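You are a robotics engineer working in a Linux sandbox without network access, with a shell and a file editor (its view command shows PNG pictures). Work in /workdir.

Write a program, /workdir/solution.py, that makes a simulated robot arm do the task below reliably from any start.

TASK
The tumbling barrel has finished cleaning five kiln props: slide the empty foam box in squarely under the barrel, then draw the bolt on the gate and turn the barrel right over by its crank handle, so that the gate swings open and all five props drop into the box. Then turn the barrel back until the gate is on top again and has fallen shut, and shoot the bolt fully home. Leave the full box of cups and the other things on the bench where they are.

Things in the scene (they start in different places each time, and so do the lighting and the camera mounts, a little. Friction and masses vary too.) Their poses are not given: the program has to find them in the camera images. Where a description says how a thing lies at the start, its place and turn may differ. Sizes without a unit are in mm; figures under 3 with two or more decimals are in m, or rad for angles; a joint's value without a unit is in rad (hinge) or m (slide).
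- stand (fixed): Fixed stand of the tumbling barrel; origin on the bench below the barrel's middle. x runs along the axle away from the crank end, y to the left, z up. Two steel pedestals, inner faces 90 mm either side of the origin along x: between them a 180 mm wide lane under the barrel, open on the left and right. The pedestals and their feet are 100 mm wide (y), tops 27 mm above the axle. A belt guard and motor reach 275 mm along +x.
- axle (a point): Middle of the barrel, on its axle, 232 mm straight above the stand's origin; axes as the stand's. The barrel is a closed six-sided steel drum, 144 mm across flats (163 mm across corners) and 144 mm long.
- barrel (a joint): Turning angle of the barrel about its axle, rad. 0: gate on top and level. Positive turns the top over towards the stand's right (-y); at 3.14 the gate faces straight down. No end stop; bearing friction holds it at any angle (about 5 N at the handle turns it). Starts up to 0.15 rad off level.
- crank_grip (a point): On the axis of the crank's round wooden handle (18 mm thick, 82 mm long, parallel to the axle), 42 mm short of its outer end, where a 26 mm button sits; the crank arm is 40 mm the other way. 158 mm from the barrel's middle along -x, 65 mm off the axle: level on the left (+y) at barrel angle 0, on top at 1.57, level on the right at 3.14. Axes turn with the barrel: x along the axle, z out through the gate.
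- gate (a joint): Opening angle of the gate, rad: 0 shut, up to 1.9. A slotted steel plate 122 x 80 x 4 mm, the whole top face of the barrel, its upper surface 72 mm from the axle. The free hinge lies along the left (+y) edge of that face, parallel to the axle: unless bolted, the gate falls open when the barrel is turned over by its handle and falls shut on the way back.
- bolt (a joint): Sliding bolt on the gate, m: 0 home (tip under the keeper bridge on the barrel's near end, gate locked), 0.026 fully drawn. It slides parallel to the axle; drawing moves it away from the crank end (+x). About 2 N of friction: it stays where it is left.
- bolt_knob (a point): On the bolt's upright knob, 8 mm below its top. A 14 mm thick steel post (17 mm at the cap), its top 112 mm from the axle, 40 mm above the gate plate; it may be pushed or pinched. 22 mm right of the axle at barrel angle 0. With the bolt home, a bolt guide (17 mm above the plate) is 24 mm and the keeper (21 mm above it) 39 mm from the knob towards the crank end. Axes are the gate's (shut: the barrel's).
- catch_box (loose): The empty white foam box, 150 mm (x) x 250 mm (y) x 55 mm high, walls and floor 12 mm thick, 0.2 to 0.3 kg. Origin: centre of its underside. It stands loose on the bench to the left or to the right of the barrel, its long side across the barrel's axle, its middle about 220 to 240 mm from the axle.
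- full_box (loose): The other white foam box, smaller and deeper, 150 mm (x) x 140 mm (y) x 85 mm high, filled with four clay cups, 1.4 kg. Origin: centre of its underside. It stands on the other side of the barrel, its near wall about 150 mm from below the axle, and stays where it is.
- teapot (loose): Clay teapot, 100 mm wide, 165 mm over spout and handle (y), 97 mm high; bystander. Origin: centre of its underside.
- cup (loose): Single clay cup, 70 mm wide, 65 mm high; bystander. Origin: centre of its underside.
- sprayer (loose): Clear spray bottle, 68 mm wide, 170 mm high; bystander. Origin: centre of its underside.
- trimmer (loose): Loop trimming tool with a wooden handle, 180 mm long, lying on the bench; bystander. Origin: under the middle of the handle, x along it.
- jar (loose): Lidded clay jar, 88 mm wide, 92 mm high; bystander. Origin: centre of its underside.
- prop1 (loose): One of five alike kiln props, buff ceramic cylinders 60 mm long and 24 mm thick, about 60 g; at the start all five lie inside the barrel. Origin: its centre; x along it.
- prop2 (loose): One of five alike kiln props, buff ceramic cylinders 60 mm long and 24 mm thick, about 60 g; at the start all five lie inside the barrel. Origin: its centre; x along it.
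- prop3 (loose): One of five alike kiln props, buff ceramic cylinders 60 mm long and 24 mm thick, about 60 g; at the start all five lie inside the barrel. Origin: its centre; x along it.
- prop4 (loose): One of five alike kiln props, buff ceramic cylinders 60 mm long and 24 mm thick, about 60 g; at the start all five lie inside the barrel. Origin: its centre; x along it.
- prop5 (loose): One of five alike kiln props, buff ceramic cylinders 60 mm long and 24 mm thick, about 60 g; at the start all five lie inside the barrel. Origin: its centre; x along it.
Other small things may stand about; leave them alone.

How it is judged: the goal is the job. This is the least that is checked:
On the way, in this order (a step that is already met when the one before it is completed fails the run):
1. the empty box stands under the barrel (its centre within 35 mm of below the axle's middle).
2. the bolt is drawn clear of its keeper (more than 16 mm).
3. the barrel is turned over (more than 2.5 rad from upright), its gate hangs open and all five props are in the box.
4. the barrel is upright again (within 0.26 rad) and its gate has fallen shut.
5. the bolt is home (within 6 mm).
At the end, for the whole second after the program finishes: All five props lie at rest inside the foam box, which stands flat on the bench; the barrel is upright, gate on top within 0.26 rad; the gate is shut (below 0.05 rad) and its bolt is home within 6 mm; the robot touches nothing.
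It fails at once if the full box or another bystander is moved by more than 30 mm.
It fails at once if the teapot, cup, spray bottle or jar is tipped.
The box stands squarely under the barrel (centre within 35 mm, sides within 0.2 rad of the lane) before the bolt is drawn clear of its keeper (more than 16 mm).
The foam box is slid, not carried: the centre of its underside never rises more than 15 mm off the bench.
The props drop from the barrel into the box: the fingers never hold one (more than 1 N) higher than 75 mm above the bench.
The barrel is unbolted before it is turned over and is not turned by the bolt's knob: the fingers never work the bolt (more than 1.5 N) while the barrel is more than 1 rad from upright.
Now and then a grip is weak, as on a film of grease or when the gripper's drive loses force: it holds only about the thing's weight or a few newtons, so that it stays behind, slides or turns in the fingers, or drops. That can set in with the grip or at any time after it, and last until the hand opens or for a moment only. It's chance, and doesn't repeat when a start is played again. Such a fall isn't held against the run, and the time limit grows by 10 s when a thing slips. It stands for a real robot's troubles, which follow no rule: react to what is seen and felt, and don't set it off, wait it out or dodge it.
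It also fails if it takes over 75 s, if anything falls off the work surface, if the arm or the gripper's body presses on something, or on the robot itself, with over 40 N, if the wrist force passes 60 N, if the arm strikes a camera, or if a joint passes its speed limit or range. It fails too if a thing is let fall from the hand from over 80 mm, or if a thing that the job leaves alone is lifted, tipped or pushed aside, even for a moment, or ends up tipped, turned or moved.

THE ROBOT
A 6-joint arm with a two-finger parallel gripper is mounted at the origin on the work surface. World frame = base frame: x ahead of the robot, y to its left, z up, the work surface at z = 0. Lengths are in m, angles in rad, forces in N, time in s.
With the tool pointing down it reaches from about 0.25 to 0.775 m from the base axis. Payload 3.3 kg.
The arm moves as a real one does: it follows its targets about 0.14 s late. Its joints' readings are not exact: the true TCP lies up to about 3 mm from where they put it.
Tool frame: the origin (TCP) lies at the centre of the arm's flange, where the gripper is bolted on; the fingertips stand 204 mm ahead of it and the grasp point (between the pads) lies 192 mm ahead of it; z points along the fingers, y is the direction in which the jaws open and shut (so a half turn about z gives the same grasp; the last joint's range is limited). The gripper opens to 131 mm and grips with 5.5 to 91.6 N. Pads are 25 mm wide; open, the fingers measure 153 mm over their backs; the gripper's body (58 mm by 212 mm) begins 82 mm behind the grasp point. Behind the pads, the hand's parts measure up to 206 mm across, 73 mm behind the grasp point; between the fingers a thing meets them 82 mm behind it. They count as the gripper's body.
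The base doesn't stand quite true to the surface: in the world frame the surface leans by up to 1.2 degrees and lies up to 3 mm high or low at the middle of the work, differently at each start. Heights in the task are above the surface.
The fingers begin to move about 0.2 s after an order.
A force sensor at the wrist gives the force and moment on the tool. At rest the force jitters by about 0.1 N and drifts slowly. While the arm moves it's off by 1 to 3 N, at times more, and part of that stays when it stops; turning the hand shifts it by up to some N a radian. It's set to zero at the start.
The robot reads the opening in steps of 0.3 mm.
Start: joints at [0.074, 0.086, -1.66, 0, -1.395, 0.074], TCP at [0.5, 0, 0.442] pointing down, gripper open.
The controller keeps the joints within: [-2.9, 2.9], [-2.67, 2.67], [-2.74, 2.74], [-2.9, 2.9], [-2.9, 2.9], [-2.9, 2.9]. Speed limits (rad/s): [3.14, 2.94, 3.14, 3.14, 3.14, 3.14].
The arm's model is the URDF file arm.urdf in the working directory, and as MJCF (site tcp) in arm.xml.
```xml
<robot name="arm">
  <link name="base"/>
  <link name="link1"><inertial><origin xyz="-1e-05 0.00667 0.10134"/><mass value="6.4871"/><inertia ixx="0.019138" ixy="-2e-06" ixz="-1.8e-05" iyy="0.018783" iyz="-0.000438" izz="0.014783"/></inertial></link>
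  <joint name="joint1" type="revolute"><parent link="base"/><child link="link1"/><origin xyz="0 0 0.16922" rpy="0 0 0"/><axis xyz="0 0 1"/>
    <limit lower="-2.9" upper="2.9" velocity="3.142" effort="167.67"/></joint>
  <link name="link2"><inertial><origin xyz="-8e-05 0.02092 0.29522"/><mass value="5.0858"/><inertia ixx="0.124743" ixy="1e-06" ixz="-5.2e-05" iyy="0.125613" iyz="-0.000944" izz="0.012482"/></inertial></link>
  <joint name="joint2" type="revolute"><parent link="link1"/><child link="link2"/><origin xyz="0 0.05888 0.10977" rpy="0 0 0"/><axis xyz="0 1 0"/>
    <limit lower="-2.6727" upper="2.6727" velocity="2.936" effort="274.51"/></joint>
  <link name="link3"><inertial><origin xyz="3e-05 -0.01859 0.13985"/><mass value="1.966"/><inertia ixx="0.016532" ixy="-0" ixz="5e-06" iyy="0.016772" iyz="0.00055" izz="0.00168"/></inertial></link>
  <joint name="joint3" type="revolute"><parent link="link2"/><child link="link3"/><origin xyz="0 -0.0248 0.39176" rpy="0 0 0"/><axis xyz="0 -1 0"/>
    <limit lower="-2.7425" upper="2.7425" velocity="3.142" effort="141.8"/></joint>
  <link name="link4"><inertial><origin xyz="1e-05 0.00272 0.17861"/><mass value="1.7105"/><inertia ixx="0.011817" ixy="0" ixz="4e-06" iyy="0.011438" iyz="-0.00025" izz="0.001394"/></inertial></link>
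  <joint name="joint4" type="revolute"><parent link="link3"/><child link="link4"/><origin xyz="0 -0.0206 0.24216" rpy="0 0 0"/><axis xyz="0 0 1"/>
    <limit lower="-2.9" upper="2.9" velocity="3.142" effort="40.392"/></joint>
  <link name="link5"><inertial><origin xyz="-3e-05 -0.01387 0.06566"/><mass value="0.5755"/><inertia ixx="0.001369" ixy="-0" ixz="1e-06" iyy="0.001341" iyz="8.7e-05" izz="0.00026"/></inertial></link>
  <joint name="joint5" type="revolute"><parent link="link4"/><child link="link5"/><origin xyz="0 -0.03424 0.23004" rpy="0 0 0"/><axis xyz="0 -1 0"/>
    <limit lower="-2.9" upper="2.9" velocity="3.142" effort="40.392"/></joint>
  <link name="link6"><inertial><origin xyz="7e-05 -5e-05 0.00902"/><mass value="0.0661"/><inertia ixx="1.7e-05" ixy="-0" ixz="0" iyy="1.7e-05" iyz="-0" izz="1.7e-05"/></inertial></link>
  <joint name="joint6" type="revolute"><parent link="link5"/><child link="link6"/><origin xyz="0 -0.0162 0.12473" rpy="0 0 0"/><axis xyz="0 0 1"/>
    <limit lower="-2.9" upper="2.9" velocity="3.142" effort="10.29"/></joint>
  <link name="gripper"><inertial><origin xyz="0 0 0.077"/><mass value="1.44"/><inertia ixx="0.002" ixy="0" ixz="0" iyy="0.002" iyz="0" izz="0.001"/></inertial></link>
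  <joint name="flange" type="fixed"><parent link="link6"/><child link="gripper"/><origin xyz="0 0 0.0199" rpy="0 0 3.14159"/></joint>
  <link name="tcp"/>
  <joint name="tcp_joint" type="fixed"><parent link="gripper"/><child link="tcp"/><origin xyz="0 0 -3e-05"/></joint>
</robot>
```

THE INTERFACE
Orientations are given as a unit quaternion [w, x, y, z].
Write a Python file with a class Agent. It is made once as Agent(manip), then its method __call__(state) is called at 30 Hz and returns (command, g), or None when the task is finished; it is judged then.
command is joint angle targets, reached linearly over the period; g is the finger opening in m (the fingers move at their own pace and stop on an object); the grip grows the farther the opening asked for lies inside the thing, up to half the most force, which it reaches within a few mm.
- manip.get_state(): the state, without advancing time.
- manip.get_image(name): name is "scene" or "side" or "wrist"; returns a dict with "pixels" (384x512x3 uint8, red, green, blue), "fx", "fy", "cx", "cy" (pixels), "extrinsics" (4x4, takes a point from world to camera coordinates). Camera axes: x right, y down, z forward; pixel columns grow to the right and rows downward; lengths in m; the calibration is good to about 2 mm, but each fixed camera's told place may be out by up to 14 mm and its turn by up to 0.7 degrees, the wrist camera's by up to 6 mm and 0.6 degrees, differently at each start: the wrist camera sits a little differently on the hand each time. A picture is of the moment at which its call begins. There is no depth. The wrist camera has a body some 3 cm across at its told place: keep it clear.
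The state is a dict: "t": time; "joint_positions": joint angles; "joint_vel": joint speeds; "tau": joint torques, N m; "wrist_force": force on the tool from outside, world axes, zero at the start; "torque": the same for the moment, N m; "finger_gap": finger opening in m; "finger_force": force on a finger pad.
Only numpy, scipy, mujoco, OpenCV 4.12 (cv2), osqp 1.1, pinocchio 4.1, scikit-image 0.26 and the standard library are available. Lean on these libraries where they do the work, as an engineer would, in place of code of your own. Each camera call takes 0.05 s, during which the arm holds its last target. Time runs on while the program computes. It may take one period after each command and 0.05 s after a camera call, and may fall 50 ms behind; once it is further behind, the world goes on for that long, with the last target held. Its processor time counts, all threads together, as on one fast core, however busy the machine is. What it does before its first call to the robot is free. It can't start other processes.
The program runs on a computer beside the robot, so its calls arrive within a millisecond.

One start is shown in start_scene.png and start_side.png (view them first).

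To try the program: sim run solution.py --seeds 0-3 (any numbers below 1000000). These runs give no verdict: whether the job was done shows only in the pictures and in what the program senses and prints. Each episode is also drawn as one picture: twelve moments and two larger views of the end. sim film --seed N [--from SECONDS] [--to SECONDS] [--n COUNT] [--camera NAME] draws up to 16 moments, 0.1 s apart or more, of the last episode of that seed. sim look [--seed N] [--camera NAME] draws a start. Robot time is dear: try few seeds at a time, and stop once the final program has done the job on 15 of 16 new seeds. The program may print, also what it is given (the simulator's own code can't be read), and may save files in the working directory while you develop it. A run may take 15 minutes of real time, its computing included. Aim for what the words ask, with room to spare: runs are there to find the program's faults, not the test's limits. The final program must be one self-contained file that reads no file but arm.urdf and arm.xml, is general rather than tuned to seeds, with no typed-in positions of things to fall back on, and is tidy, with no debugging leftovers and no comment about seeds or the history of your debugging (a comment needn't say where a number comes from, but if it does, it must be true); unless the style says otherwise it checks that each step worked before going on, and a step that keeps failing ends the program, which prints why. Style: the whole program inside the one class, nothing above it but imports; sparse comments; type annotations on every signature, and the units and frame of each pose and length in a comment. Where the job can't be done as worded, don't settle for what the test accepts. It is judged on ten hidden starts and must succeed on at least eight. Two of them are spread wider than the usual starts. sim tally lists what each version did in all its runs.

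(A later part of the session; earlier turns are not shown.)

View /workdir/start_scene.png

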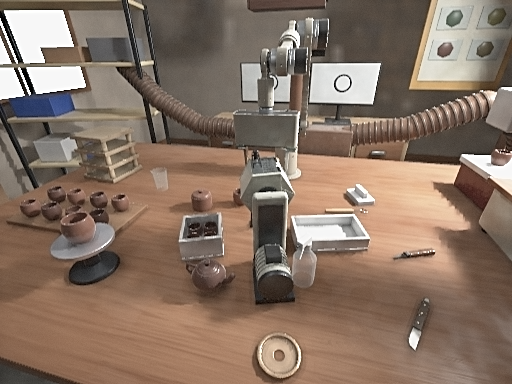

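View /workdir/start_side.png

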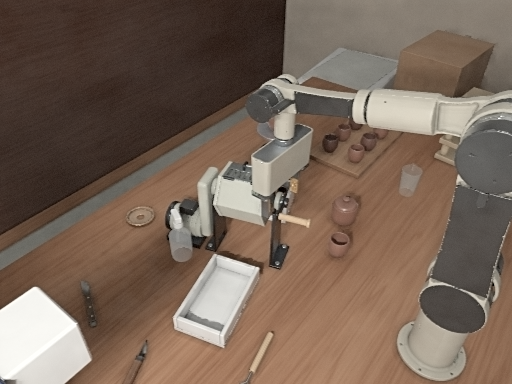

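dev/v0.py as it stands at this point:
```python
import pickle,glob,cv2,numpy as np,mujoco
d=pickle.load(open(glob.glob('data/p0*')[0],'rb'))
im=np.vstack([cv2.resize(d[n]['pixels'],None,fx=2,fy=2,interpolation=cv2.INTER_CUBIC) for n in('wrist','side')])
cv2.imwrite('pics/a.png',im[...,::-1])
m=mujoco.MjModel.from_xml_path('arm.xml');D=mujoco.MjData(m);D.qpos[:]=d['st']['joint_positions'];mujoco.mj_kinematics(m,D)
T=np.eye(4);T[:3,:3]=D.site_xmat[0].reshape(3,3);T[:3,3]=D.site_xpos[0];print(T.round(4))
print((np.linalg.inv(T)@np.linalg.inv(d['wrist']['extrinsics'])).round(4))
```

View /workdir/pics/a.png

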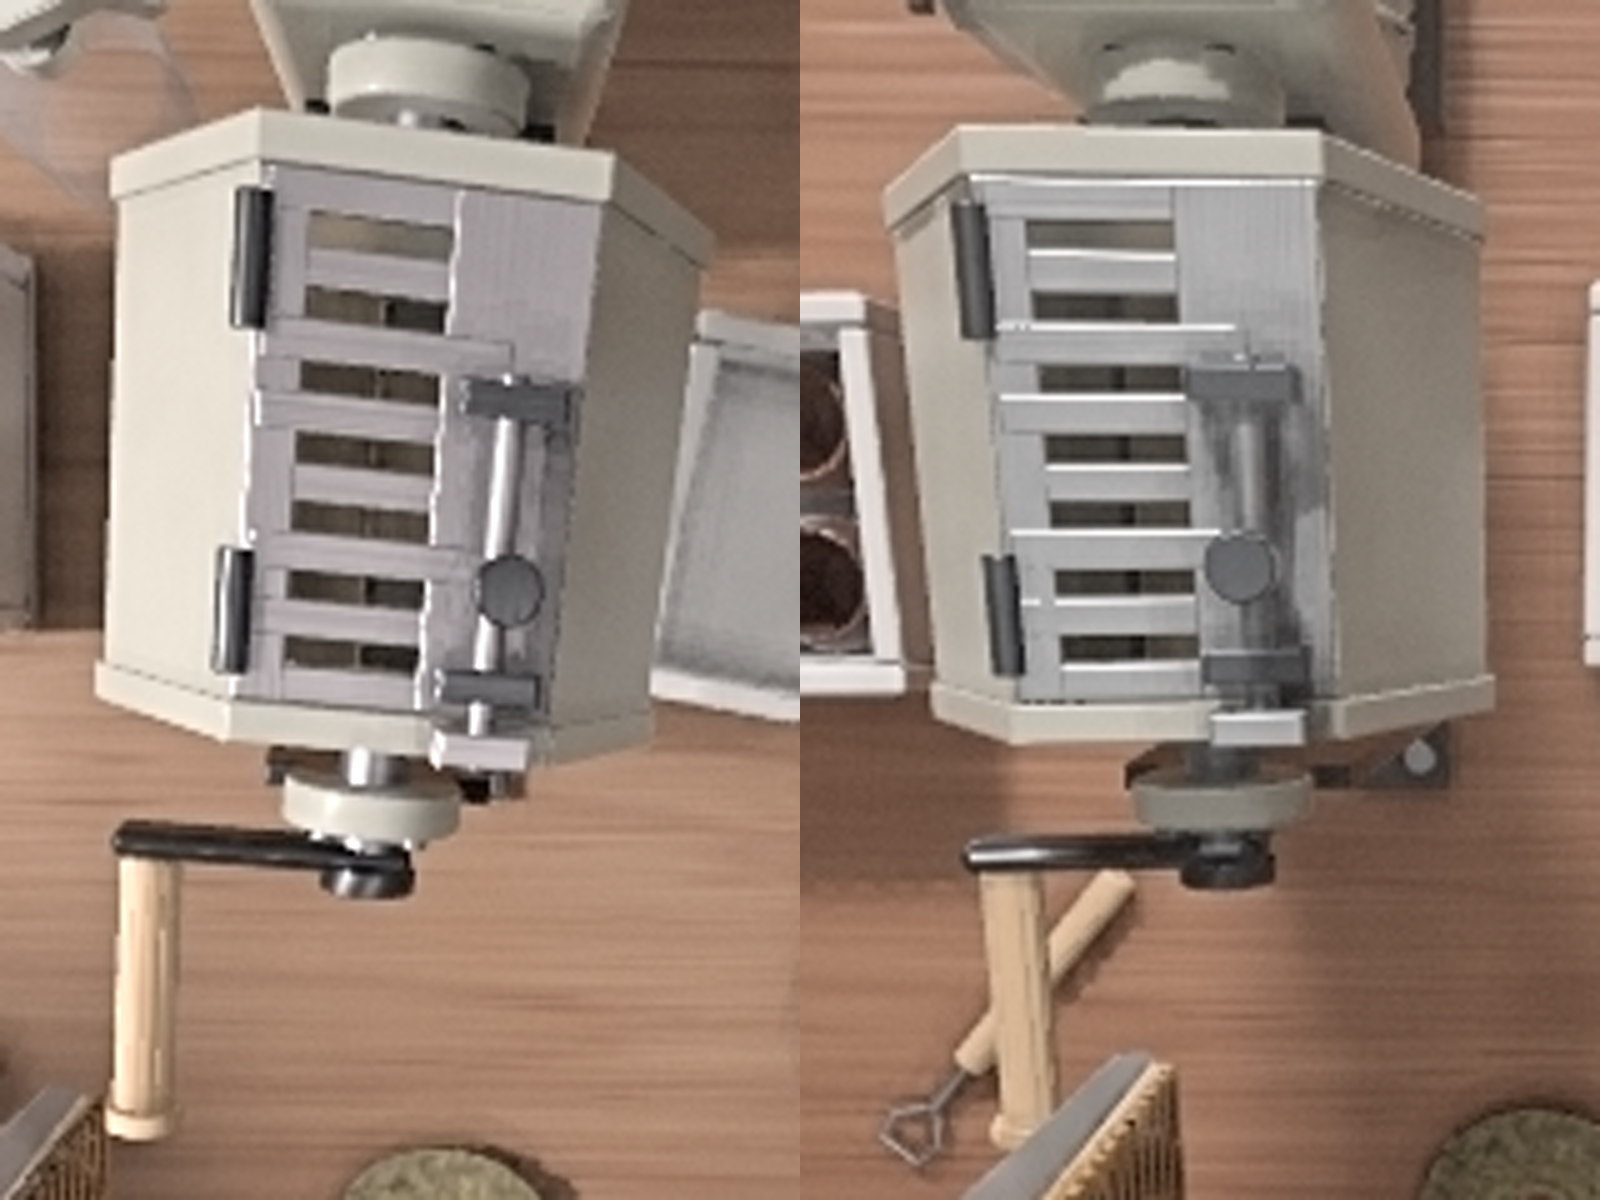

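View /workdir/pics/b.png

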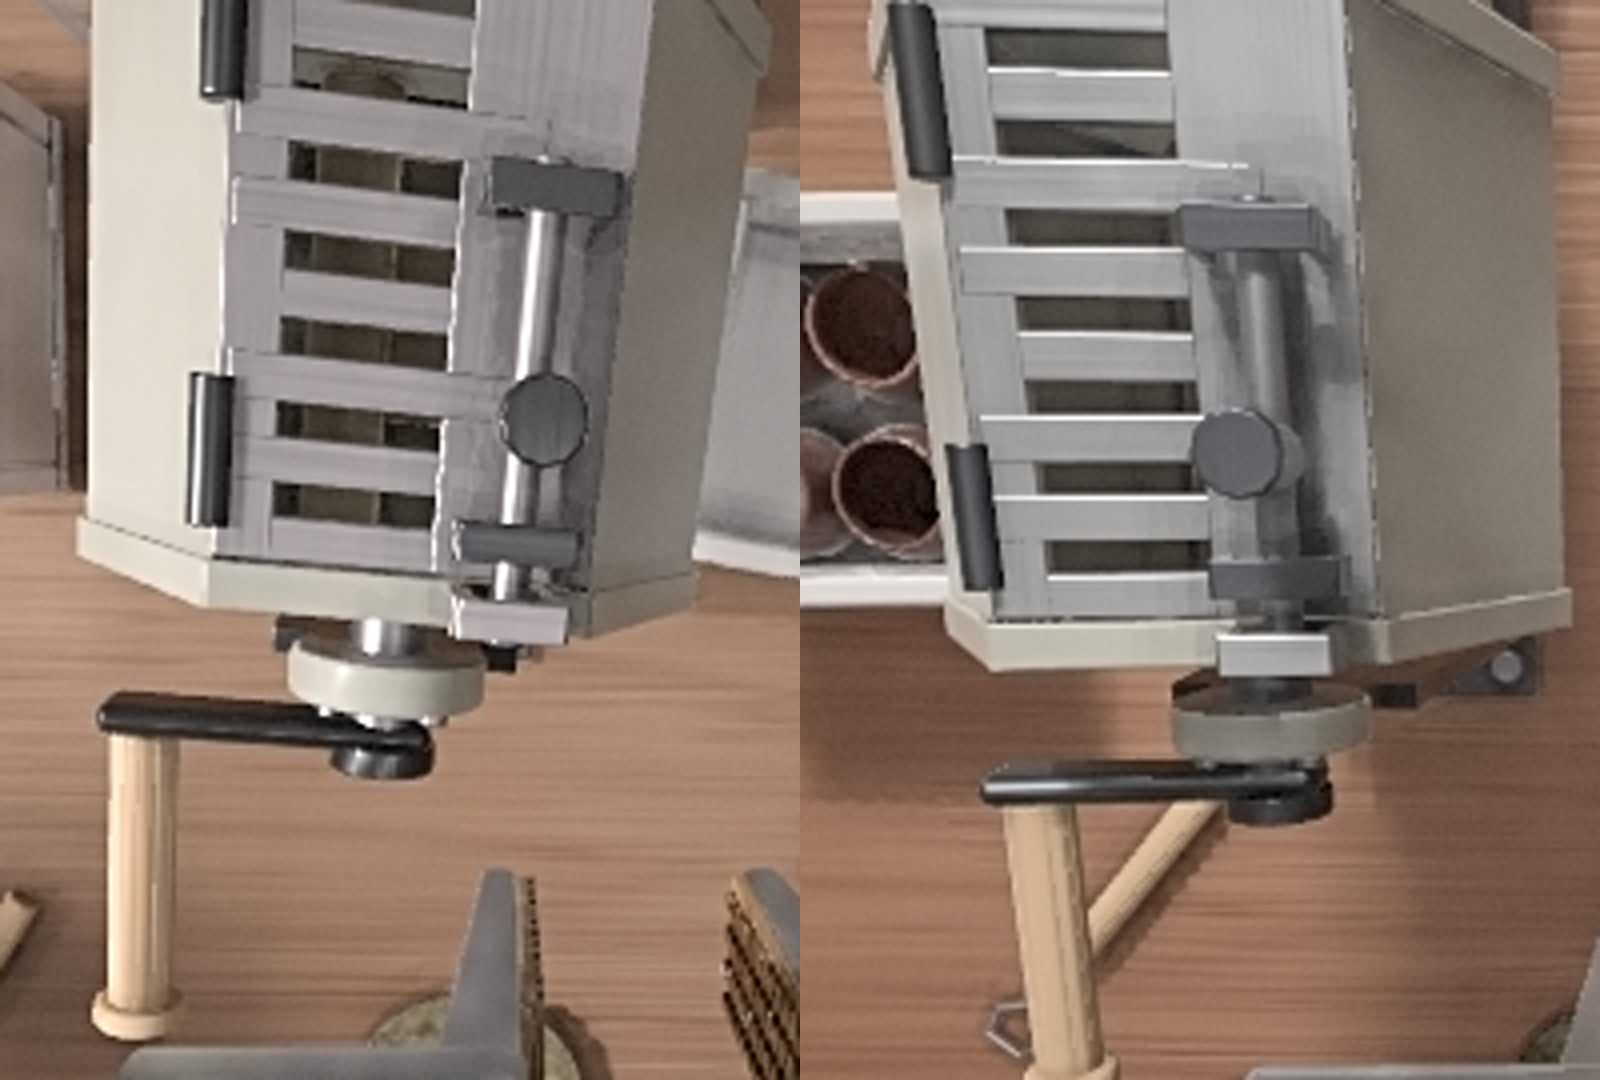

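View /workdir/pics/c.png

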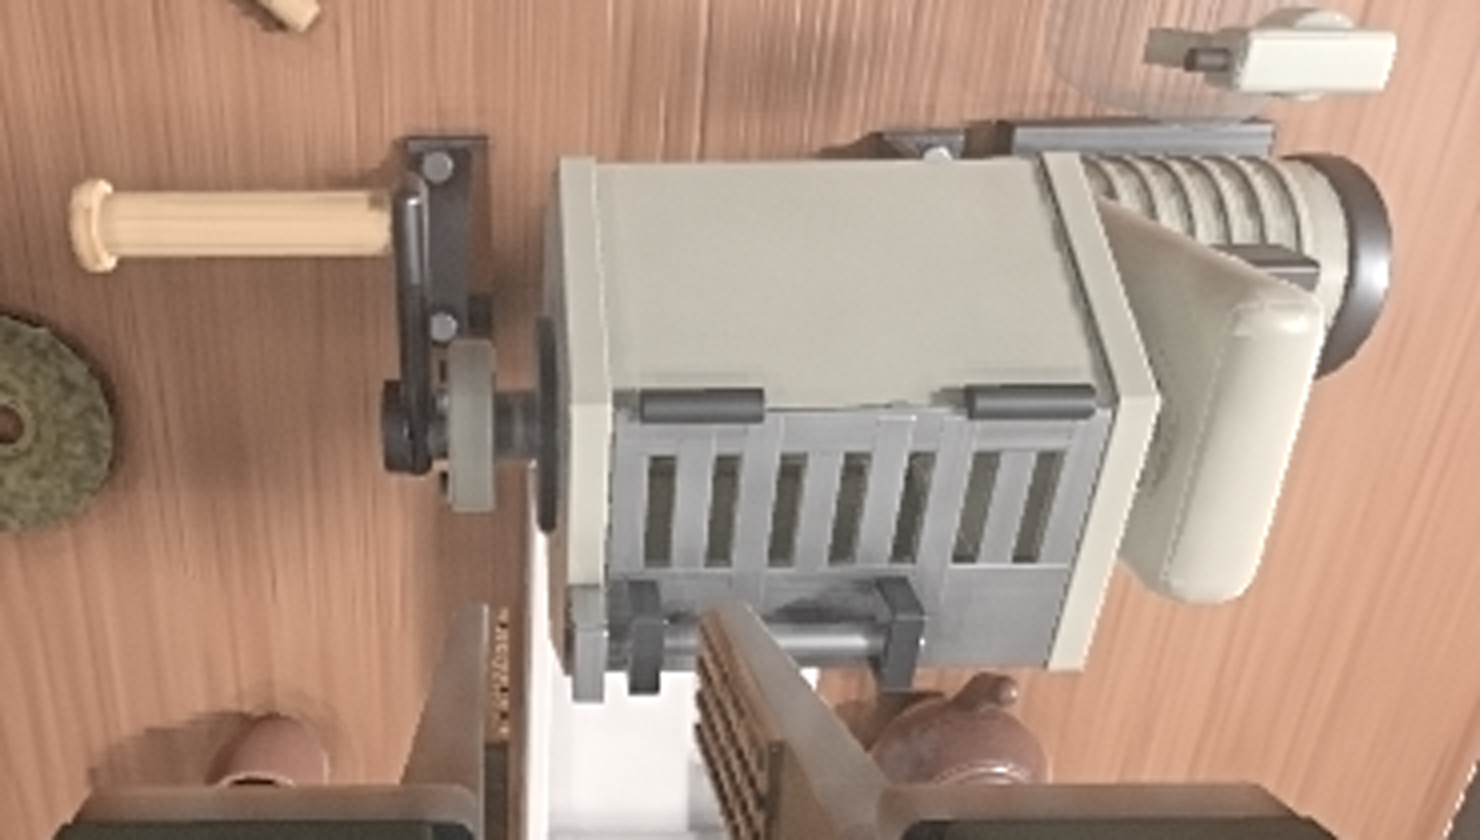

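```bash
cd /workdir; cat > dev/pick.py <<'E'
import pickle,glob,cv2,numpy as np
from scipy.optimize import least_squares
from scipy.spatial.transform import Rotation as Rot
F=sorted(glob.glob('data/p1*'))
B=pickle.load(open(F[1],'rb'));A=pickle.load(open(F[0],'rb'))
# hand-picked in a.png
def fit(d,pts,off):
    w=d['wrist'];P=np.array([p for p,_ in pts])/1e3;uv=(np.array([u for _,u in pts])+.5)/5-.5+off
    K=np.array([[w['fx'],0,w['cx']],[0,w['fy'],w['cy']],[0,0,1]])
    def T(x):
        M=np.eye(4);M[:3,:3]=Rot.from_euler('xz',[x[4],x[3]]).as_matrix();M[:3,3]=x[:3];return w['extrinsics']@M
    def pr(x,P):
        M=T(x);c=(P@M[:3,:3].T+M[:3,3])@K.T;return c[:,:2]/c[:,2:]
    r=least_squares(lambda x:(pr(x,P)-uv).ravel(),[.6,0,.232,0,0]);print(r.x,r.fun.round(1))
    xs,ys=np.meshgrid(np.arange(90,-90,-.2),np.arange(90,-90,-.2),indexing='ij')
    m=pr(r.x,np.c_[xs.ravel(),ys.ravel(),np.full(xs.size,72)]/1e3).reshape(*xs.shape,2).astype('f4')
    im=cv2.remap(w['pixels'],m,None,cv2.INTER_CUBIC)
    for k in range(0,900,50):
        im[k,::4]=(0,255,0);im[::4,k]=(0,255,0);cv2.putText(im,str(90-k//5),(0,k),0,.4,(255,255,0));cv2.putText(im,str(90-k//5),(k,10),0,.4,(255,255,0))
    return im
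b=fit(B[1],[((61,40,72),(172,183)),((61,-40,72),(515,186)),((-61,40,72),(222,702)),((-61,-40,72),(535,700)),((-122,65,0),(210,872)),((-200,65,0),(228,1135))],(100,10))
a=fit(A[1],[((61,40,72),(270,165)),((61,-40,72),(603,203)),((-61,40,72),(235,698)),((-61,-40,72),(556,725)),((-122,65,0),(150,860)),((-200,65,0),(142,1130))],(160,0))
cv2.imwrite('pics/a.png',np.hstack([a,b])[...,::-1])
E
python dev/pick.py
```

View /workdir/pics/a.png

```text
[0.65068138 0.130667   0.23342893 0.00705734 0.12236057] [-0.6 -0.5  0.5  0.3 -0.6  0.8  0.9  0.  -0.6  1.9  0.5 -2.8]
[ 0.66225324  0.04359101  0.23555111 -0.08890193  0.12169374] [-0.9 -0.7  0.8  0.5  0.6  0.  -0.4 -0.3  0.1  2.9 -0.2 -2.3]
```

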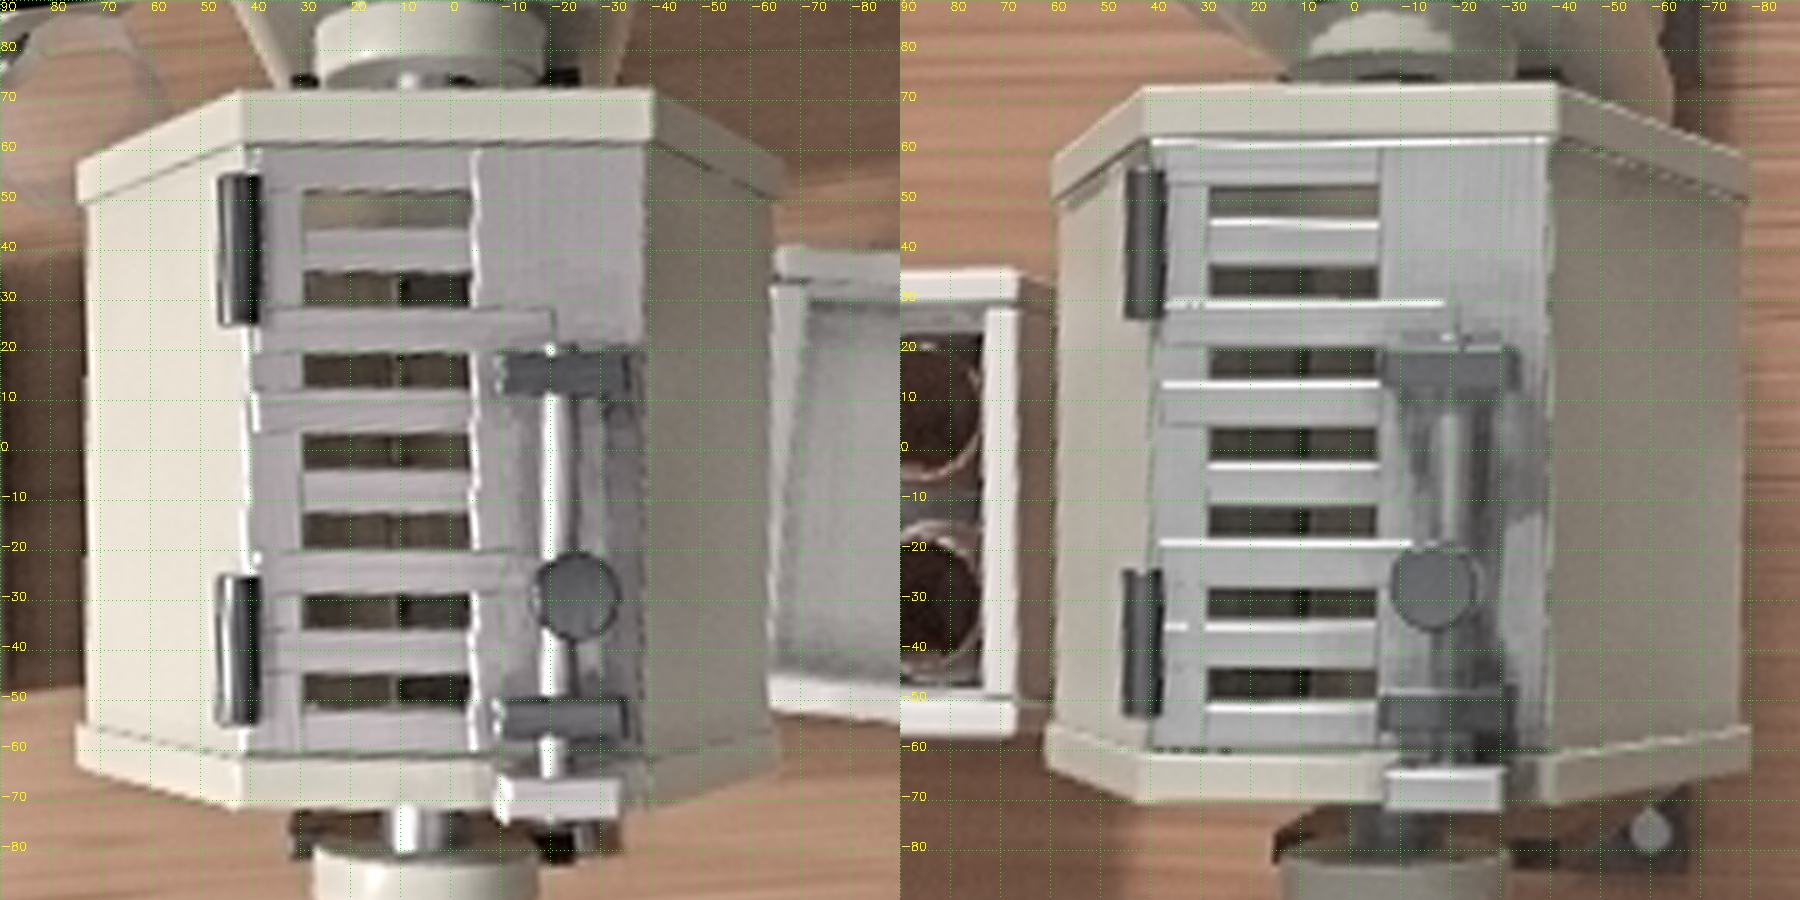

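```bash
cd /workdir; cat > solution.py <<'E'
from collections.abc import Callable, Generator
from typing import Any

import cv2
import mujoco
import numpy as np
from scipy.spatial import ConvexHull
from scipy.spatial.transform import Rotation


class Agent:
    """Empties the tumbling barrel into the foam box.

    Lengths are in m, angles in rad, forces in N, times in s. Poses are 4x4 matrices.
    A "hand pose" is the tool frame moved to the grasp point, given in the stand frame.
    The scene is tracked by fitting the outlines of a solid model to wrist pictures.
    """

    DT = 1 / 30
    GRASP_AHEAD = 0.192  # m, TCP to grasp point along tool z
    AXLE_Z = 0.232  # m, stand frame
    CRANK_X, CRANK_R = -0.160, 0.065  # m, barrel frame: where the handle is held
    KNOB = (-0.028, -0.022, 0.112)  # m, barrel frame: top of the knob, bolt home
    HINGE = (0.0, 0.042, 0.072)  # m, barrel frame
    WALL_X = -0.069  # m, box frame: middle of the long wall nearer the crank
    JOINT_LIMIT = np.array([2.9, 2.67, 2.74, 2.9, 2.9, 2.9]) - 0.05
    JOINT_SPEED = 1.9  # rad/s

    # Scene estimate: stand place (world) and roll, pitch, yaw; barrel, gate and bolt joints;
    # box x, y, yaw (stand frame); wrist camera's mount error (camera frame, shift and turn).
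    X, Y, Z, ROLL, PITCH, YAW, BARREL, GATE, BOLT, BOX_X, BOX_Y, BOX_YAW = range(12)
    PRIOR = np.array([0.02, 0.02, 0.003, 0.012, 0.012, 0.05, 0.1, 1e-4, 5e-4, 0.02, 0.02, 0.1]
                     + [0.004] * 3 + [0.006] * 3)
    ARM_ERROR = np.array([0.0007] * 3 + [0.0015] * 3 + [0.0] * 12)  # changes between views
    STAND, DRUM, PLATE, SLIDE, BOX = range(5)
    # How log brightness and redness change on leaving a solid across its outline.
    DARK, BRIGHT, GREY, HIDDEN = (1.0, 0.0), (-2.0, 0.0), (0.0, 4.0), (0.0, 0.0)

    Steps = Generator[None, None, Any]

    class Failure(Exception):
        """A step cannot be completed."""

    def __init__(self, manip: Any) -> None:
        cv2.setNumThreads(1)
        self.manip = manip
        self.arm = mujoco.MjModel.from_xml_path("arm.xml")
        self.arm_data = mujoco.MjData(self.arm)
        self.build_model()
        self.x = np.zeros(len(self.PRIOR))
        self.cov = np.diag(self.PRIOR ** 2)
        self.state: dict[str, Any] = {}
        self.q = np.zeros(6)
        self.opening = 0.131
        self.steps = self.job()

    def __call__(self, state: dict[str, Any]) -> tuple[np.ndarray, float] | None:
        if not self.state:
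            self.q = np.array(state["joint_positions"])
        self.state = state
        try:
            next(self.steps)
        except StopIteration:
            return None
        except self.Failure as failure:
            print(f"Stopped at {state['t']:.1f} s: {failure}")
            return None
        return self.q.copy(), self.opening

    # ---------------------------------------------------------------- geometry

    @staticmethod
    def pose(place: Any = (0, 0, 0), turn: Any = (0, 0, 0)) -> np.ndarray:
        """Pose, or stack of poses, from a place (m) and a rotation vector (rad)."""
        place, turn = np.asarray(place, float), np.array(turn, float)
        out = np.zeros(np.broadcast_shapes(place.shape, turn.shape)[:-1] + (4, 4))
        out[..., :3, :3] = Rotation.from_rotvec(turn).as_matrix()
        out[..., :3, 3] = place
        out[..., 3, 3] = 1
        return out

    def hand(self, place: Any, yaw: float = 0.0, lean: float = 0.0) -> np.ndarray:
        """Hand at place (m), pointing down, turned by yaw, its wrist then leant towards +y."""
        return self.pose(place, (-lean, 0, 0)) @ self.pose(turn=(0, 0, yaw)) @ np.diag([1, -1, -1, 1])

    def backed(self, hand: np.ndarray, distance: float) -> np.ndarray:
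        """The hand pose drawn back along the fingers by distance (m)."""
        return hand @ self.pose((0, 0, -distance))

    def blend(self, start: np.ndarray, end: np.ndarray, share: float) -> np.ndarray:
        turn = Rotation.from_matrix(start[:3, :3].T @ end[:3, :3]).as_rotvec()
        out = start @ self.pose(turn=share * turn)
        out[:3, 3] += share * (end[:3, 3] - start[:3, 3])
        return out

    def frames(self, xs: np.ndarray) -> np.ndarray:
        """World poses of the five parts for each of n scene estimates: (n, 5, 4, 4)."""
        ex, ey, ez = np.eye(3)
        stand = (self.pose(xs[:, :3], xs[:, [self.ROLL]] * ex + xs[:, [self.PITCH]] * ey)
                 @ self.pose(turn=xs[:, [self.YAW]] * ez))
        drum = stand @ self.pose(self.AXLE_Z * ez, xs[:, [self.BARREL]] * ex)
        plate = drum @ self.pose(self.HINGE, -xs[:, [self.GATE]] * ex) @ self.pose(np.negative(self.HINGE))
        slide = plate @ self.pose(xs[:, [self.BOLT]] * ex)
        box = stand @ self.pose(xs[:, [self.BOX_X]] * ex + xs[:, [self.BOX_Y]] * ey,
                                xs[:, [self.BOX_YAW]] * ez)
        return np.stack([stand, drum, plate, slide, box], axis=1)

    def frame(self, part: int) -> np.ndarray:
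        """World pose of one part as now estimated."""
        return self.frames(self.x[None])[0, part]

    def in_stand(self, part: int) -> np.ndarray:
        return np.linalg.inv(self.frame(self.STAND)) @ self.frame(part)

    # ------------------------------------------------------------- scene model

    def solids(self) -> list[tuple[int, tuple[float, float], np.ndarray]]:
        """Convex solids as (part, look, corners); corners in mm, in the part's frame."""
        def block(xs: tuple, ys: tuple, zs: tuple) -> np.ndarray:
            return np.array([(x, y, z) for x in xs for y in ys for z in zs], float)

        def rod(xs: tuple, y: float, z: float, radius: float, sides: int = 12) -> np.ndarray:
            ring = np.arange(sides) * 2 * np.pi / sides
            return np.array([(x, y + radius * np.cos(a), z + radius * np.sin(a)) for x in xs for a in ring])

        knob_x, knob_y, knob_z = np.multiply(self.KNOB, 1000)
        out = [
            (self.DRUM, self.GREY, rod((-62, 62), 0, 0, 82, 6)),
            (self.DRUM, self.GREY, rod((-72, -62), 0, 0, 83.5, 6)),
            (self.DRUM, self.GREY, rod((62, 72), 0, 0, 83.5, 6)),
            (self.DRUM, self.DARK, rod((-55, -25), 42, 72, 4)),
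            (self.DRUM, self.DARK, rod((25, 55), 42, 72, 4)),
            (self.DRUM, self.DARK, block((-122, -114), (0, 73), (-7, 7))),
            (self.DRUM, self.DARK, rod((-127, -113), 0, 0, 13)),
            (self.DRUM, self.BRIGHT, rod((-196, -122), 65, 0, 9)),
            (self.DRUM, self.BRIGHT, rod((-202, -196), 65, 0, 13)),
            (self.DRUM, self.HIDDEN, block((-71, -63), (-33, -11), (72, 93))),
            (self.PLATE, self.DARK, block((-56, -48), (-34, -10), (80, 89))),
            (self.PLATE, self.DARK, block((10, 18), (-34, -10), (80, 89))),
            (self.SLIDE, self.DARK, rod((knob_z - 4, knob_z), knob_x, knob_y, 8.5)[:, [1, 2, 0]]),
            (self.STAND, self.HIDDEN, rod((-105, -90), 0, 232, 27)),
            (self.STAND, self.HIDDEN, block((90, 140), (-40, 40), (30, 285))),
            (self.STAND, self.HIDDEN, block((125, 275), (-55, 55), (0, 120))),
            (self.STAND, self.HIDDEN, block((-102, -90), (-35, 35), (0, 232))),
            (self.STAND, self.DARK, block((-126, -90), (-50, 50), (0, 8))),
            (self.STAND, self.DARK, block((90, 126), (-50, 50), (0, 8))),
            (self.BOX, self.GREY, block((-75, 75), (-125, 125), (0, 55))),
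            (self.BOX, self.DARK, block((-63, 63), (-113, 113), (55, 55.1))),
        ]
        out += [(self.PLATE, self.DARK, block((x - 4, x + 4), (-5, 29), (72, 72.1))) for x in range(-48, 49, 16)]
        return out

    def build_model(self) -> None:
        """Samples every solid's edges and keeps its faces for the occlusion test."""
        rows, self.blockers = [], []
        for number, (part, look, corners) in enumerate(self.solids()):
            hull = ConvexHull(corners / 1000)
            if np.ptp(corners, axis=0).min() > 1:
                self.blockers.append((number, part, np.unique(hull.equations.round(6), axis=0)))
            spacing = {self.BOX: 0.010, self.SLIDE: 0.002}.get(part, 0.006)
            for i, j in {(i, j) for i, near in enumerate(hull.neighbors) for j in near if i < j}:
                left, right = hull.equations[i, :3], hull.equations[j, :3]
                if look == self.HIDDEN or left @ right > 0.999:
                    continue
                a, b = hull.points[np.intersect1d(hull.simplices[i], hull.simplices[j])]
                length = np.linalg.norm(b - a)
                count = round(length / spacing)
                rows += [np.r_[a + (b - a) * (k + 0.5) / count, (b - a) / length, left, right, look, part, number]
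                         for k in range(count)]
        table = np.array(rows)
        self.edges = {"point": table[:, 0:3], "along": table[:, 3:6], "left": table[:, 6:9],
                      "right": table[:, 9:12], "look": table[:, 12:14],
                      "part": table[:, 14].astype(int), "solid": table[:, 15].astype(int)}

    # ------------------------------------------------------------------ vision

    def make_view(self, image: dict[str, Any], state: dict[str, Any]) -> dict[str, Any]:
        """Adds to a wrist picture its brightness, redness, their gradients and the hand's mask."""
        rgb = image["pixels"].astype(np.float32)
        maps = [np.log(rgb.mean(axis=2) + 10), (rgb[..., 0] - rgb[..., 2]) / (rgb[..., 0] + rgb[..., 2] + 20)]
        slopes = [cv2.Sobel(cv2.GaussianBlur(m, (0, 0), 0.7), cv2.CV_32F, dx, 1 - dx, scale=1 / 8)
                  for m in maps for dx in (1, 0)]
        view = {"rgb": rgb, "bright": maps[0], "red": maps[1], "slopes": cv2.merge(slopes),
                "extrinsics": np.asarray(image["extrinsics"]),
                "focal": np.array([image["fx"], image["fy"]]), "centre": np.array([image["cx"], image["cy"]])}
        tool = self.forward(state["joint_positions"])
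        half = state["finger_gap"] / 2
        blocks = [[(x, y, z) for x in (-0.032, 0.032) for y in (-0.11, 0.11) for z in (-0.1, -0.075)]]
        blocks += [[(x, side * (half + y), z) for x in (-0.016, 0.016)
                    for y, z in ((-0.004, 0.015), (0.013, 0.015), (-0.004, -0.08), (0.03, -0.08))]
                   for side in (-1, 1)]
        view["free"] = np.ones(rgb.shape[:2], np.uint8)
        for corners in blocks:
            outline = cv2.convexHull(self.pixels(view, tool, np.array(corners)).astype(np.int32))
            cv2.fillConvexPoly(view["free"], outline, 0)
        return view

    def to_camera(self, view: dict[str, Any], xs: np.ndarray) -> np.ndarray:
        """World-to-camera transforms with the mount error of each estimate taken out."""
        return self.pose(xs[:, 12:15], xs[:, 15:18]) @ view["extrinsics"]

    def pixels(self, view: dict[str, Any], frame: np.ndarray, points: np.ndarray) -> np.ndarray:
        """Pixel places of points (m) given in a frame whose world pose is known."""
        relative = self.to_camera(view, self.x[None])[0] @ frame
        seen = points @ relative[:3, :3].T + relative[:3, 3]
        return seen[..., :2] / np.maximum(seen[..., 2:], 1e-3) * view["focal"] + view["centre"]

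    @staticmethod
    def sample(image: np.ndarray, places: np.ndarray) -> np.ndarray:
        """Image values at an (n, m, 2) array of pixel places; zero outside."""
        return cv2.remap(image, places.astype(np.float32), None, cv2.INTER_LINEAR)

    def plan_view(self, view: dict[str, Any], image: np.ndarray, frame: np.ndarray, height: float,
                  xs: np.ndarray, ys: np.ndarray) -> np.ndarray:
        """The image resampled on a grid (m; rows xs, columns ys) at a height in a frame."""
        grid = np.stack(np.broadcast_arrays(xs[:, None], ys[None, :], height), axis=-1)
        return self.sample(image, self.pixels(view, frame, grid))

    def unblocked(self, parts: np.ndarray, seen: np.ndarray, solid: np.ndarray) -> np.ndarray:
        """Which points (m, camera frame) are hidden by no solid other than their own."""
        clear = np.ones(len(seen), bool)
        for number, part, faces in self.blockers:
            normals = faces[:, :3] @ parts[part, :3, :3].T
            room = normals @ parts[part, :3, 3] - faces[:, 3] - 0.0008
            rate = seen @ normals.T + 1e-12
            crossing = room / rate
            enter = np.where(rate < 0, crossing, 0).max(axis=1)
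            leave = np.where(rate > 0, crossing, 1).min(axis=1)
            clear &= (enter >= np.minimum(leave, 1)) | (solid == number)
        return clear

    def outline(self, view: dict[str, Any], x: np.ndarray, wanted: tuple[int, ...]) -> dict[str, np.ndarray]:
        """Visible outline samples of the wanted parts, with their outward normals in the image."""
        parts = self.to_camera(view, x[None])[0] @ self.frames(x[None])[0]
        edges = self.edges
        eye = np.linalg.inv(parts)[edges["part"], :3, 3]
        ray = edges["point"] - eye
        rim = ((ray * edges["left"]).sum(1) * (ray * edges["right"]).sum(1) < 0) & np.isin(edges["part"], wanted)
        edges = {key: value[rim] for key, value in edges.items()}
        outward = np.cross(ray[rim], edges["along"])
        outward *= np.sign((outward * (edges["left"] + edges["right"])).sum(1))[:, None]
        turn = parts[edges["part"], :3, :3]
        seen = np.einsum("nij,nj->ni", turn, ray[rim])
        normal = np.einsum("nij,nj->ni", turn, outward)[:, :2]
        edges["normal"] = normal / (np.linalg.norm(normal, axis=1, keepdims=True) + 1e-12)
        edges["pixel"] = seen[:, :2] / np.maximum(seen[:, 2:], 1e-3) * view["focal"] + view["centre"]
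        column, row = edges["pixel"].T
        height, width = view["free"].shape
        keep = (column > 4) & (column < width - 5) & (row > 4) & (row < height - 5)
        keep[keep] = view["free"][row[keep].astype(int), column[keep].astype(int)] > 0
        keep[keep] = self.unblocked(parts, seen[keep], edges["solid"][keep])
        return {key: value[keep] for key, value in edges.items()}

    def project(self, view: dict[str, Any], edges: dict[str, np.ndarray], xs: np.ndarray) -> np.ndarray:
        """Pixel places of m samples for each of n estimates: (n, m, 2)."""
        parts = self.to_camera(view, xs)[:, None] @ self.frames(xs)
        seen = np.empty((len(xs), len(edges["part"]), 3))
        for part in np.unique(edges["part"]):
            own = edges["part"] == part
            seen[:, own] = edges["point"][own] @ parts[:, part, :3, :3].transpose(0, 2, 1) + parts[:, part, None, :3, 3]
        return seen[..., :2] / np.maximum(seen[..., 2:], 1e-3) * view["focal"] + view["centre"]

    def contrast(self, view: dict[str, Any], edges: dict[str, np.ndarray], places: np.ndarray) -> np.ndarray:
        """Strength of the expected step for m samples at (n, m, 2) pixel places."""
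        weights = (edges["look"][:, :, None] * edges["normal"][:, None, :]).reshape(-1, 4).astype(np.float32)
        return np.einsum("nmk,mk->nm", self.sample(view["slopes"], places), weights)

    def search(self, view: dict[str, Any], x: np.ndarray, wanted: tuple[int, ...],
               offsets: dict[int, np.ndarray]) -> tuple[float, np.ndarray]:
        """Score and estimate of the best match on a grid of small offsets from x."""
        edges = self.outline(view, x, wanted)
        if len(edges["part"]) < 8:
            return 0.0, x
        grid = np.stack(np.meshgrid(*offsets.values()), axis=-1).reshape(-1, len(offsets))
        xs = np.tile(x, (len(grid), 1))
        xs[:, list(offsets)] += grid
        strength = self.contrast(view, edges, self.project(view, edges, xs))
        scores = np.tanh(strength / 0.08).sum(axis=1) / np.sqrt(len(edges["part"]))
        return float(scores.max()), xs[scores.argmax()]

    def sweep(self, view: dict[str, Any], x: np.ndarray, wanted: tuple[int, ...], index: int,
              values: np.ndarray, offsets: dict[int, np.ndarray]) -> np.ndarray:
        """Like search, but over a wide range of one quantity, which changes what is visible."""
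        starts = np.tile(x, (len(values), 1))
        starts[:, index] = values
        return max((self.search(view, start, wanted, offsets) for start in starts), key=lambda found: found[0])[1]

    def refine(self, view: dict[str, Any], x: np.ndarray, wanted: tuple[int, ...]) -> np.ndarray:
        """Robust iterated Kalman update starting at x. Returns each part's share of matched outline."""
        prior = np.linalg.inv(self.cov + np.diag(self.ARM_ERROR ** 2))
        for reach in (4.0, 3.0, 2.0, 2.0):  # pixels
            edges = self.outline(view, x, wanted)
            if len(edges["part"]) < 12:
                return np.zeros(5)
            shifts = np.arange(-reach, reach + 0.1, 0.25)
            profile = self.contrast(view, edges, edges["pixel"] + shifts[:, None, None] * edges["normal"])
            best = (profile * np.exp(-(shifts[:, None] / reach) ** 2 / 2)).argmax(axis=0)
            around = np.abs(shifts[:, None] - shifts[best]) <= 1
            peak = np.maximum(profile, 1e-6) ** 4 * around
            error = shifts @ peak / peak.sum(axis=0)
            strength = profile[best, np.arange(len(best))]
            found = (strength > 0.025) & (np.abs(error) < reach - 0.5)
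            moved = self.project(view, edges, x + 1e-6 * np.eye(len(x))) - edges["pixel"]
            jacobian = (moved * edges["normal"]).sum(axis=2).T / 1e-6
            step = np.zeros(len(x))
            for _ in range(5):
                miss = error - jacobian @ step
                weight = found * np.tanh(strength / 0.08) / (1 + (miss / (0.3 * reach)) ** 2)
                information = prior + jacobian.T @ (weight[:, None] * jacobian)
                step = np.linalg.solve(information, jacobian.T @ (weight * error) + prior @ (self.x - x))
            x = x + step
        self.x, self.cov = x, np.linalg.inv(information)
        matched = np.bincount(edges["part"], found & (np.abs(miss) < 1.2), 5)
        return matched / np.maximum(np.bincount(edges["part"], minlength=5), 10)

    def loosen(self, spread: dict[int, float]) -> None:
        """Forgets what was known of quantities that may have moved."""
        for index, sigma in spread.items():
            self.cov[index, :] = self.cov[:, index] = 0
            self.cov[index, index] = sigma ** 2

    def find_stand(self, view: dict[str, Any]) -> np.ndarray:
        """Rough estimate from the gate's slots and hinges, matched on a plan view at its height."""
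        cell = 0.002
        xs, ys = np.arange(0.3, 0.95, cell), np.arange(-0.4, 0.4, cell)
        plan = self.plan_view(view, view["bright"], np.eye(4), self.AXLE_Z + self.HINGE[2], xs, ys)
        plan -= cv2.GaussianBlur(plan, (0, 0), 4)
        pattern = np.zeros((81, 81), np.float32)
        for part, look, corners in self.solids():
            if look == self.DARK and part in (self.DRUM, self.PLATE) and corners[:, 2].min() > 60:
                shape = cv2.convexHull(np.rint(corners[:, 1::-1] / 1000 / cell * 0.9 + 40).astype(np.int32))
                cv2.fillConvexPoly(pattern, shape, -1)
        pattern = self.slot_pattern(cell)
        guesses = []
        for yaw in np.arange(-0.72, 0.73, 0.06):
            turned = cv2.warpAffine(pattern, cv2.getRotationMatrix2D((40, 40), np.degrees(yaw), 1), (81, 81))
            _, score, _, (column, row) = cv2.minMaxLoc(cv2.matchTemplate(plan, turned, cv2.TM_CCORR_NORMED))
            guesses.append((score, xs[row + 40], ys[column + 40], yaw))
        found = []
        for _, gate_x, gate_y, yaw in sorted(guesses, reverse=True)[:3]:
            for angle in np.arange(-0.2, 0.21, 0.1):
                x = self.x.copy()
                lean = self.HINGE[2] * np.sin(angle)
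                x[[self.X, self.Y, self.YAW, self.BARREL]] = (gate_x - lean * np.sin(yaw), gate_y + lean * np.cos(yaw),
                                                              yaw, angle)
                near = np.linspace(-0.004, 0.004, 5)
                found.append(self.search(view, x, (self.DRUM, self.PLATE), {
                    self.X: near, self.Y: near, self.Z: near[::2] * 1.5, self.YAW: np.array([-0.02, 0, 0.02])}))
        return max(found, key=lambda guess: guess[0])[1]

    def slot_pattern(self, cell: float) -> np.ndarray:
        """Plan view of the dark things on the gate, cell (m) to a pixel, high-passed."""
        fine = np.zeros((324, 324), np.float32)
        for part, look, corners in self.solids():
            if look == self.DARK and part in (self.DRUM, self.PLATE) and corners[:, 2].min() > 60:
                shape = np.rint(corners[:, 1::-1] / 1000 / cell * 4 + 161.5).astype(np.int32)
                cv2.fillConvexPoly(fine, cv2.convexHull(shape), -1)
        pattern = cv2.resize(fine, (81, 81), interpolation=cv2.INTER_AREA)
        return pattern - cv2.GaussianBlur(pattern, (0, 0), 4)

    def find_side(self, view: dict[str, Any]) -> int:
        """+1 if the empty box is on the stand's left, -1 if on its right."""
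        plain = {}
        for side in (1, -1):
            grid = (self.frame(self.STAND), 0.04, np.arange(-0.05, 0.05, 0.003), side * np.arange(0.17, 0.33, 0.003))
            shown = self.plan_view(view, view["free"], *grid) > 0
            white = (self.plan_view(view, view["red"], *grid) < 0.1) & (
                self.plan_view(view, view["bright"], *grid) > np.median(view["bright"][view["free"] > 0]) - 0.4)
            plain[side] = (white & shown).sum() / (shown.sum() + 1)
        return max(plain, key=plain.get)

    def find_box(self, view: dict[str, Any], x: np.ndarray, places: np.ndarray) -> np.ndarray:
        """Rough box pose, searched about the given places along the lane (m, stand y)."""
        x = x.copy()
        x[[self.BOX_X, self.BOX_YAW]] = 0
        x = self.sweep(view, x, (self.BOX,), self.BOX_Y, places, {
            self.BOX_X: np.arange(-0.06, 0.061, 0.004), self.BOX_Y: np.arange(-0.016, 0.017, 0.004),
            self.BOX_YAW: np.arange(-0.4, 0.41, 0.04)})
        near = np.linspace(-0.006, 0.006, 7)
        return self.search(view, x, (self.BOX,), {self.BOX_X: near, self.BOX_Y: near, self.BOX_YAW: near * 7})[1]

    def register(self, view: dict[str, Any], wanted: tuple[int, ...], reach: float) -> np.ndarray:
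        """The estimate with the stand shifted by up to reach (m) to match the picture."""
        shifts = np.arange(-reach, reach + 1e-6, 0.0015)
        return self.search(view, self.x, wanted, {self.X: shifts, self.Y: shifts})[1]

    # --------------------------------------------------------------------- arm

    def forward(self, q: np.ndarray) -> np.ndarray:
        """World pose of the grasp point at joint angles q."""
        self.arm_data.qpos[:] = q
        mujoco.mj_kinematics(self.arm, self.arm_data)
        out = np.eye(4)
        out[:3, :3] = self.arm_data.site_xmat[0].reshape(3, 3)
        out[:3, 3] = self.arm_data.site_xpos[0] + self.GRASP_AHEAD * out[:3, 2]
        return out

    def job(self) -> Steps:
        yield
E
cat > dev/vis.py <<'E'
import sys;sys.path.insert(0,'/workdir')
import numpy as np,cv2
np.set_printoptions(precision=4,suppress=True,linewidth=200)
def draw(a,v,x=None,k=2,wanted=(0,1,2,3,4)):
    x=a.x if x is None else x
    im=cv2.resize(v['rgb'].astype('u1'),None,fx=k,fy=k,interpolation=cv2.INTER_CUBIC)
    im[cv2.resize(v['free'],None,fx=k,fy=k)==0]//=2
    e=a.outline(v,x,wanted)
    for p,pt in zip(e['pixel'],e['part']):
        cv2.circle(im,tuple(np.rint(((p+.5)*k-.5)*16).astype(int)),16,[(0,255,255),(0,255,0),(255,255,0),(255,0,0),(0,80,255)][pt],-1,cv2.LINE_AA,4)
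    return im[:int(300*k)]
E
cat > dev/t1.py <<'E'
from vis import *
import pickle,glob,time
from solution import Agent
for n,f in enumerate(sorted(glob.glob('data/p1*'))):
    L=pickle.load(open(f,'rb'));a=Agent(None);ims=[]
    print('track',[(d['cmd']-d['st']['joint_positions']).round(4) for d in L][:2])
    t=time.time();v=a.make_view(L[1]['wrist'],L[1]['st']);x=a.find_stand(v);print(time.time()-t,x[:9]);a.x[[0,1,5]]=x[[0,1,5]]
    print(a.refine(v,x,(0,1,2,3)),a.x,time.time()-t);s=a.find_side(v);print(s)
    x=a.find_box(v,a.x,s*np.array([.2,.235,.27]));a.x[9:12]=x[9:12];print(time.time()-t,x[9:12]);ims.append(draw(a,v))
    for i in(2,4,3,0):
        t=time.time();v=a.make_view(L[i]['wrist'],L[i]['st']);x=a.register(v,(0,1,2,3,4),.015)
        print(a.refine(v,x,(0,1,2,3,4)).round(2),a.x,round(time.time()-t,3));ims.append(draw(a,v))
    print(np.sqrt(np.diag(a.cov)))
    cv2.imwrite(f'pics/s{n}.png',np.vstack([np.hstack(ims[:2]),np.hstack(ims[2:4])])[...,::-1])
E
python dev/t1.py
```

```text
track [array([-0.    ,  0.0004,  0.0021, -0.0001, -0.0004, -0.    ]), array([-0.0004, -0.0014,  0.0017, -0.0001, -0.0001, -0.0001])]
0.22975802421569824 [ 0.6629  0.0431 -0.006   0.      0.     -0.12    0.1     0.      0.    ]
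[0.     0.5425 0.9426 0.9643 0.    ] [ 0.6671  0.0431  0.0001 -0.0009 -0.0236 -0.0999  0.1041  0.      0.      0.      0.      0.      0.     -0.0001 -0.0002  0.0061  0.0003 -0.0002] 0.24948406219482422
-1
0.5872616767883301 [-0.01  -0.219 -0.066]
[0.62 0.53 0.   0.   0.3 ] [ 0.6694  0.0424 -0.      0.001  -0.0181 -0.1015  0.0987  0.     -0.     -0.0027 -0.2243 -0.0793  0.0011  0.0048  0.0016  0.0101 -0.0033 -0.0035] 0.034
[0.74 0.35 0.   0.   0.87] [ 0.6707  0.0445  0.0013  0.0043 -0.0204 -0.0967  0.0914  0.     -0.0001 -0.0062 -0.2233 -0.0841  0.0026  0.0038  0.0011  0.0063 -0.0076 -0.0009] 0.034
[0.   0.49 0.89 0.89 0.94] [ 0.6698  0.0439  0.0004  0.0055 -0.0176 -0.0949  0.0879  0.     -0.     -0.0066 -0.2231 -0.0839  0.0033  0.0036 -0.0004  0.0045 -0.0091  0.0011] 0.053
[0.43 0.32 0.85 0.89 0.94] [ 0.6696  0.0434 -0.0002  0.0045 -0.0163 -0.094   0.0872  0.      0.     -0.0066 -0.2228 -0.0837  0.0034  0.0036 -0.0006  0.0044 -0.0094  0.0016] 0.044
[0.0005 0.001  0.0021 0.0021 0.0018 0.004  0.0026 0.0001 0.0002 0.0004 0.0005 0.0019 0.001  0.0011 0.0019 0.0016 0.0019 0.0037]
track [array([-0.    ,  0.0005,  0.0021, -0.0001, -0.0004, -0.    ]), array([-0.0004, -0.0014,  0.0017, -0.0001, -0.0001, -0.0001])]
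0.21477222442626953 [ 0.652   0.1292  0.      0.      0.     -0.02    0.1     0.      0.    ]
[0.4167 0.7095 0.8033 0.7143 0.    ] [ 0.6536  0.1289 -0.0005 -0.0035 -0.0076 -0.0084  0.1013  0.      0.0001 -0.     -0.     -0.      0.     -0.0003  0.0008  0.0019  0.0011  0.0001] 0.2344684600830078
-1
0.5451879501342773 [ 0.    -0.235 -0.   ]
[0.35 0.63 0.83 0.   0.6 ] [ 0.6568  0.1242 -0.0011  0.0008 -0.0056  0.0029  0.0927 -0.     -0.0002 -0.003  -0.235   0.0023 -0.0039  0.0026  0.0025  0.0007 -0.003  -0.0003] 0.05
[0.55 0.   0.   0.   0.91] [ 0.657   0.1254 -0.0005  0.0017 -0.0052  0.0057  0.0909 -0.     -0.0002 -0.0036 -0.2369 -0.0144 -0.0036  0.0025  0.0026 -0.0006 -0.0045  0.0025] 0.031
[0.33 0.57 0.61 0.68 0.96] [ 0.6561  0.1249  0.0013 -0.0023 -0.0024  0.0061  0.0934  0.      0.     -0.0021 -0.2375 -0.0108 -0.003   0.0028  0.0041  0.0004 -0.0048  0.0064] 0.053
[0.3  0.46 0.55 0.79 0.88] [ 0.6566  0.1247  0.0014 -0.0032 -0.0001  0.0021  0.0942  0.      0.0002 -0.0017 -0.2374 -0.009  -0.0029  0.0028  0.0042  0.0005 -0.0048  0.0065] 0.045
[0.0008 0.001  0.0021 0.0021 0.0022 0.0044 0.0021 0.0001 0.0002 0.0005 0.0004 0.002  0.0011 0.0012 0.0019 0.0017 0.002  0.0039]
```

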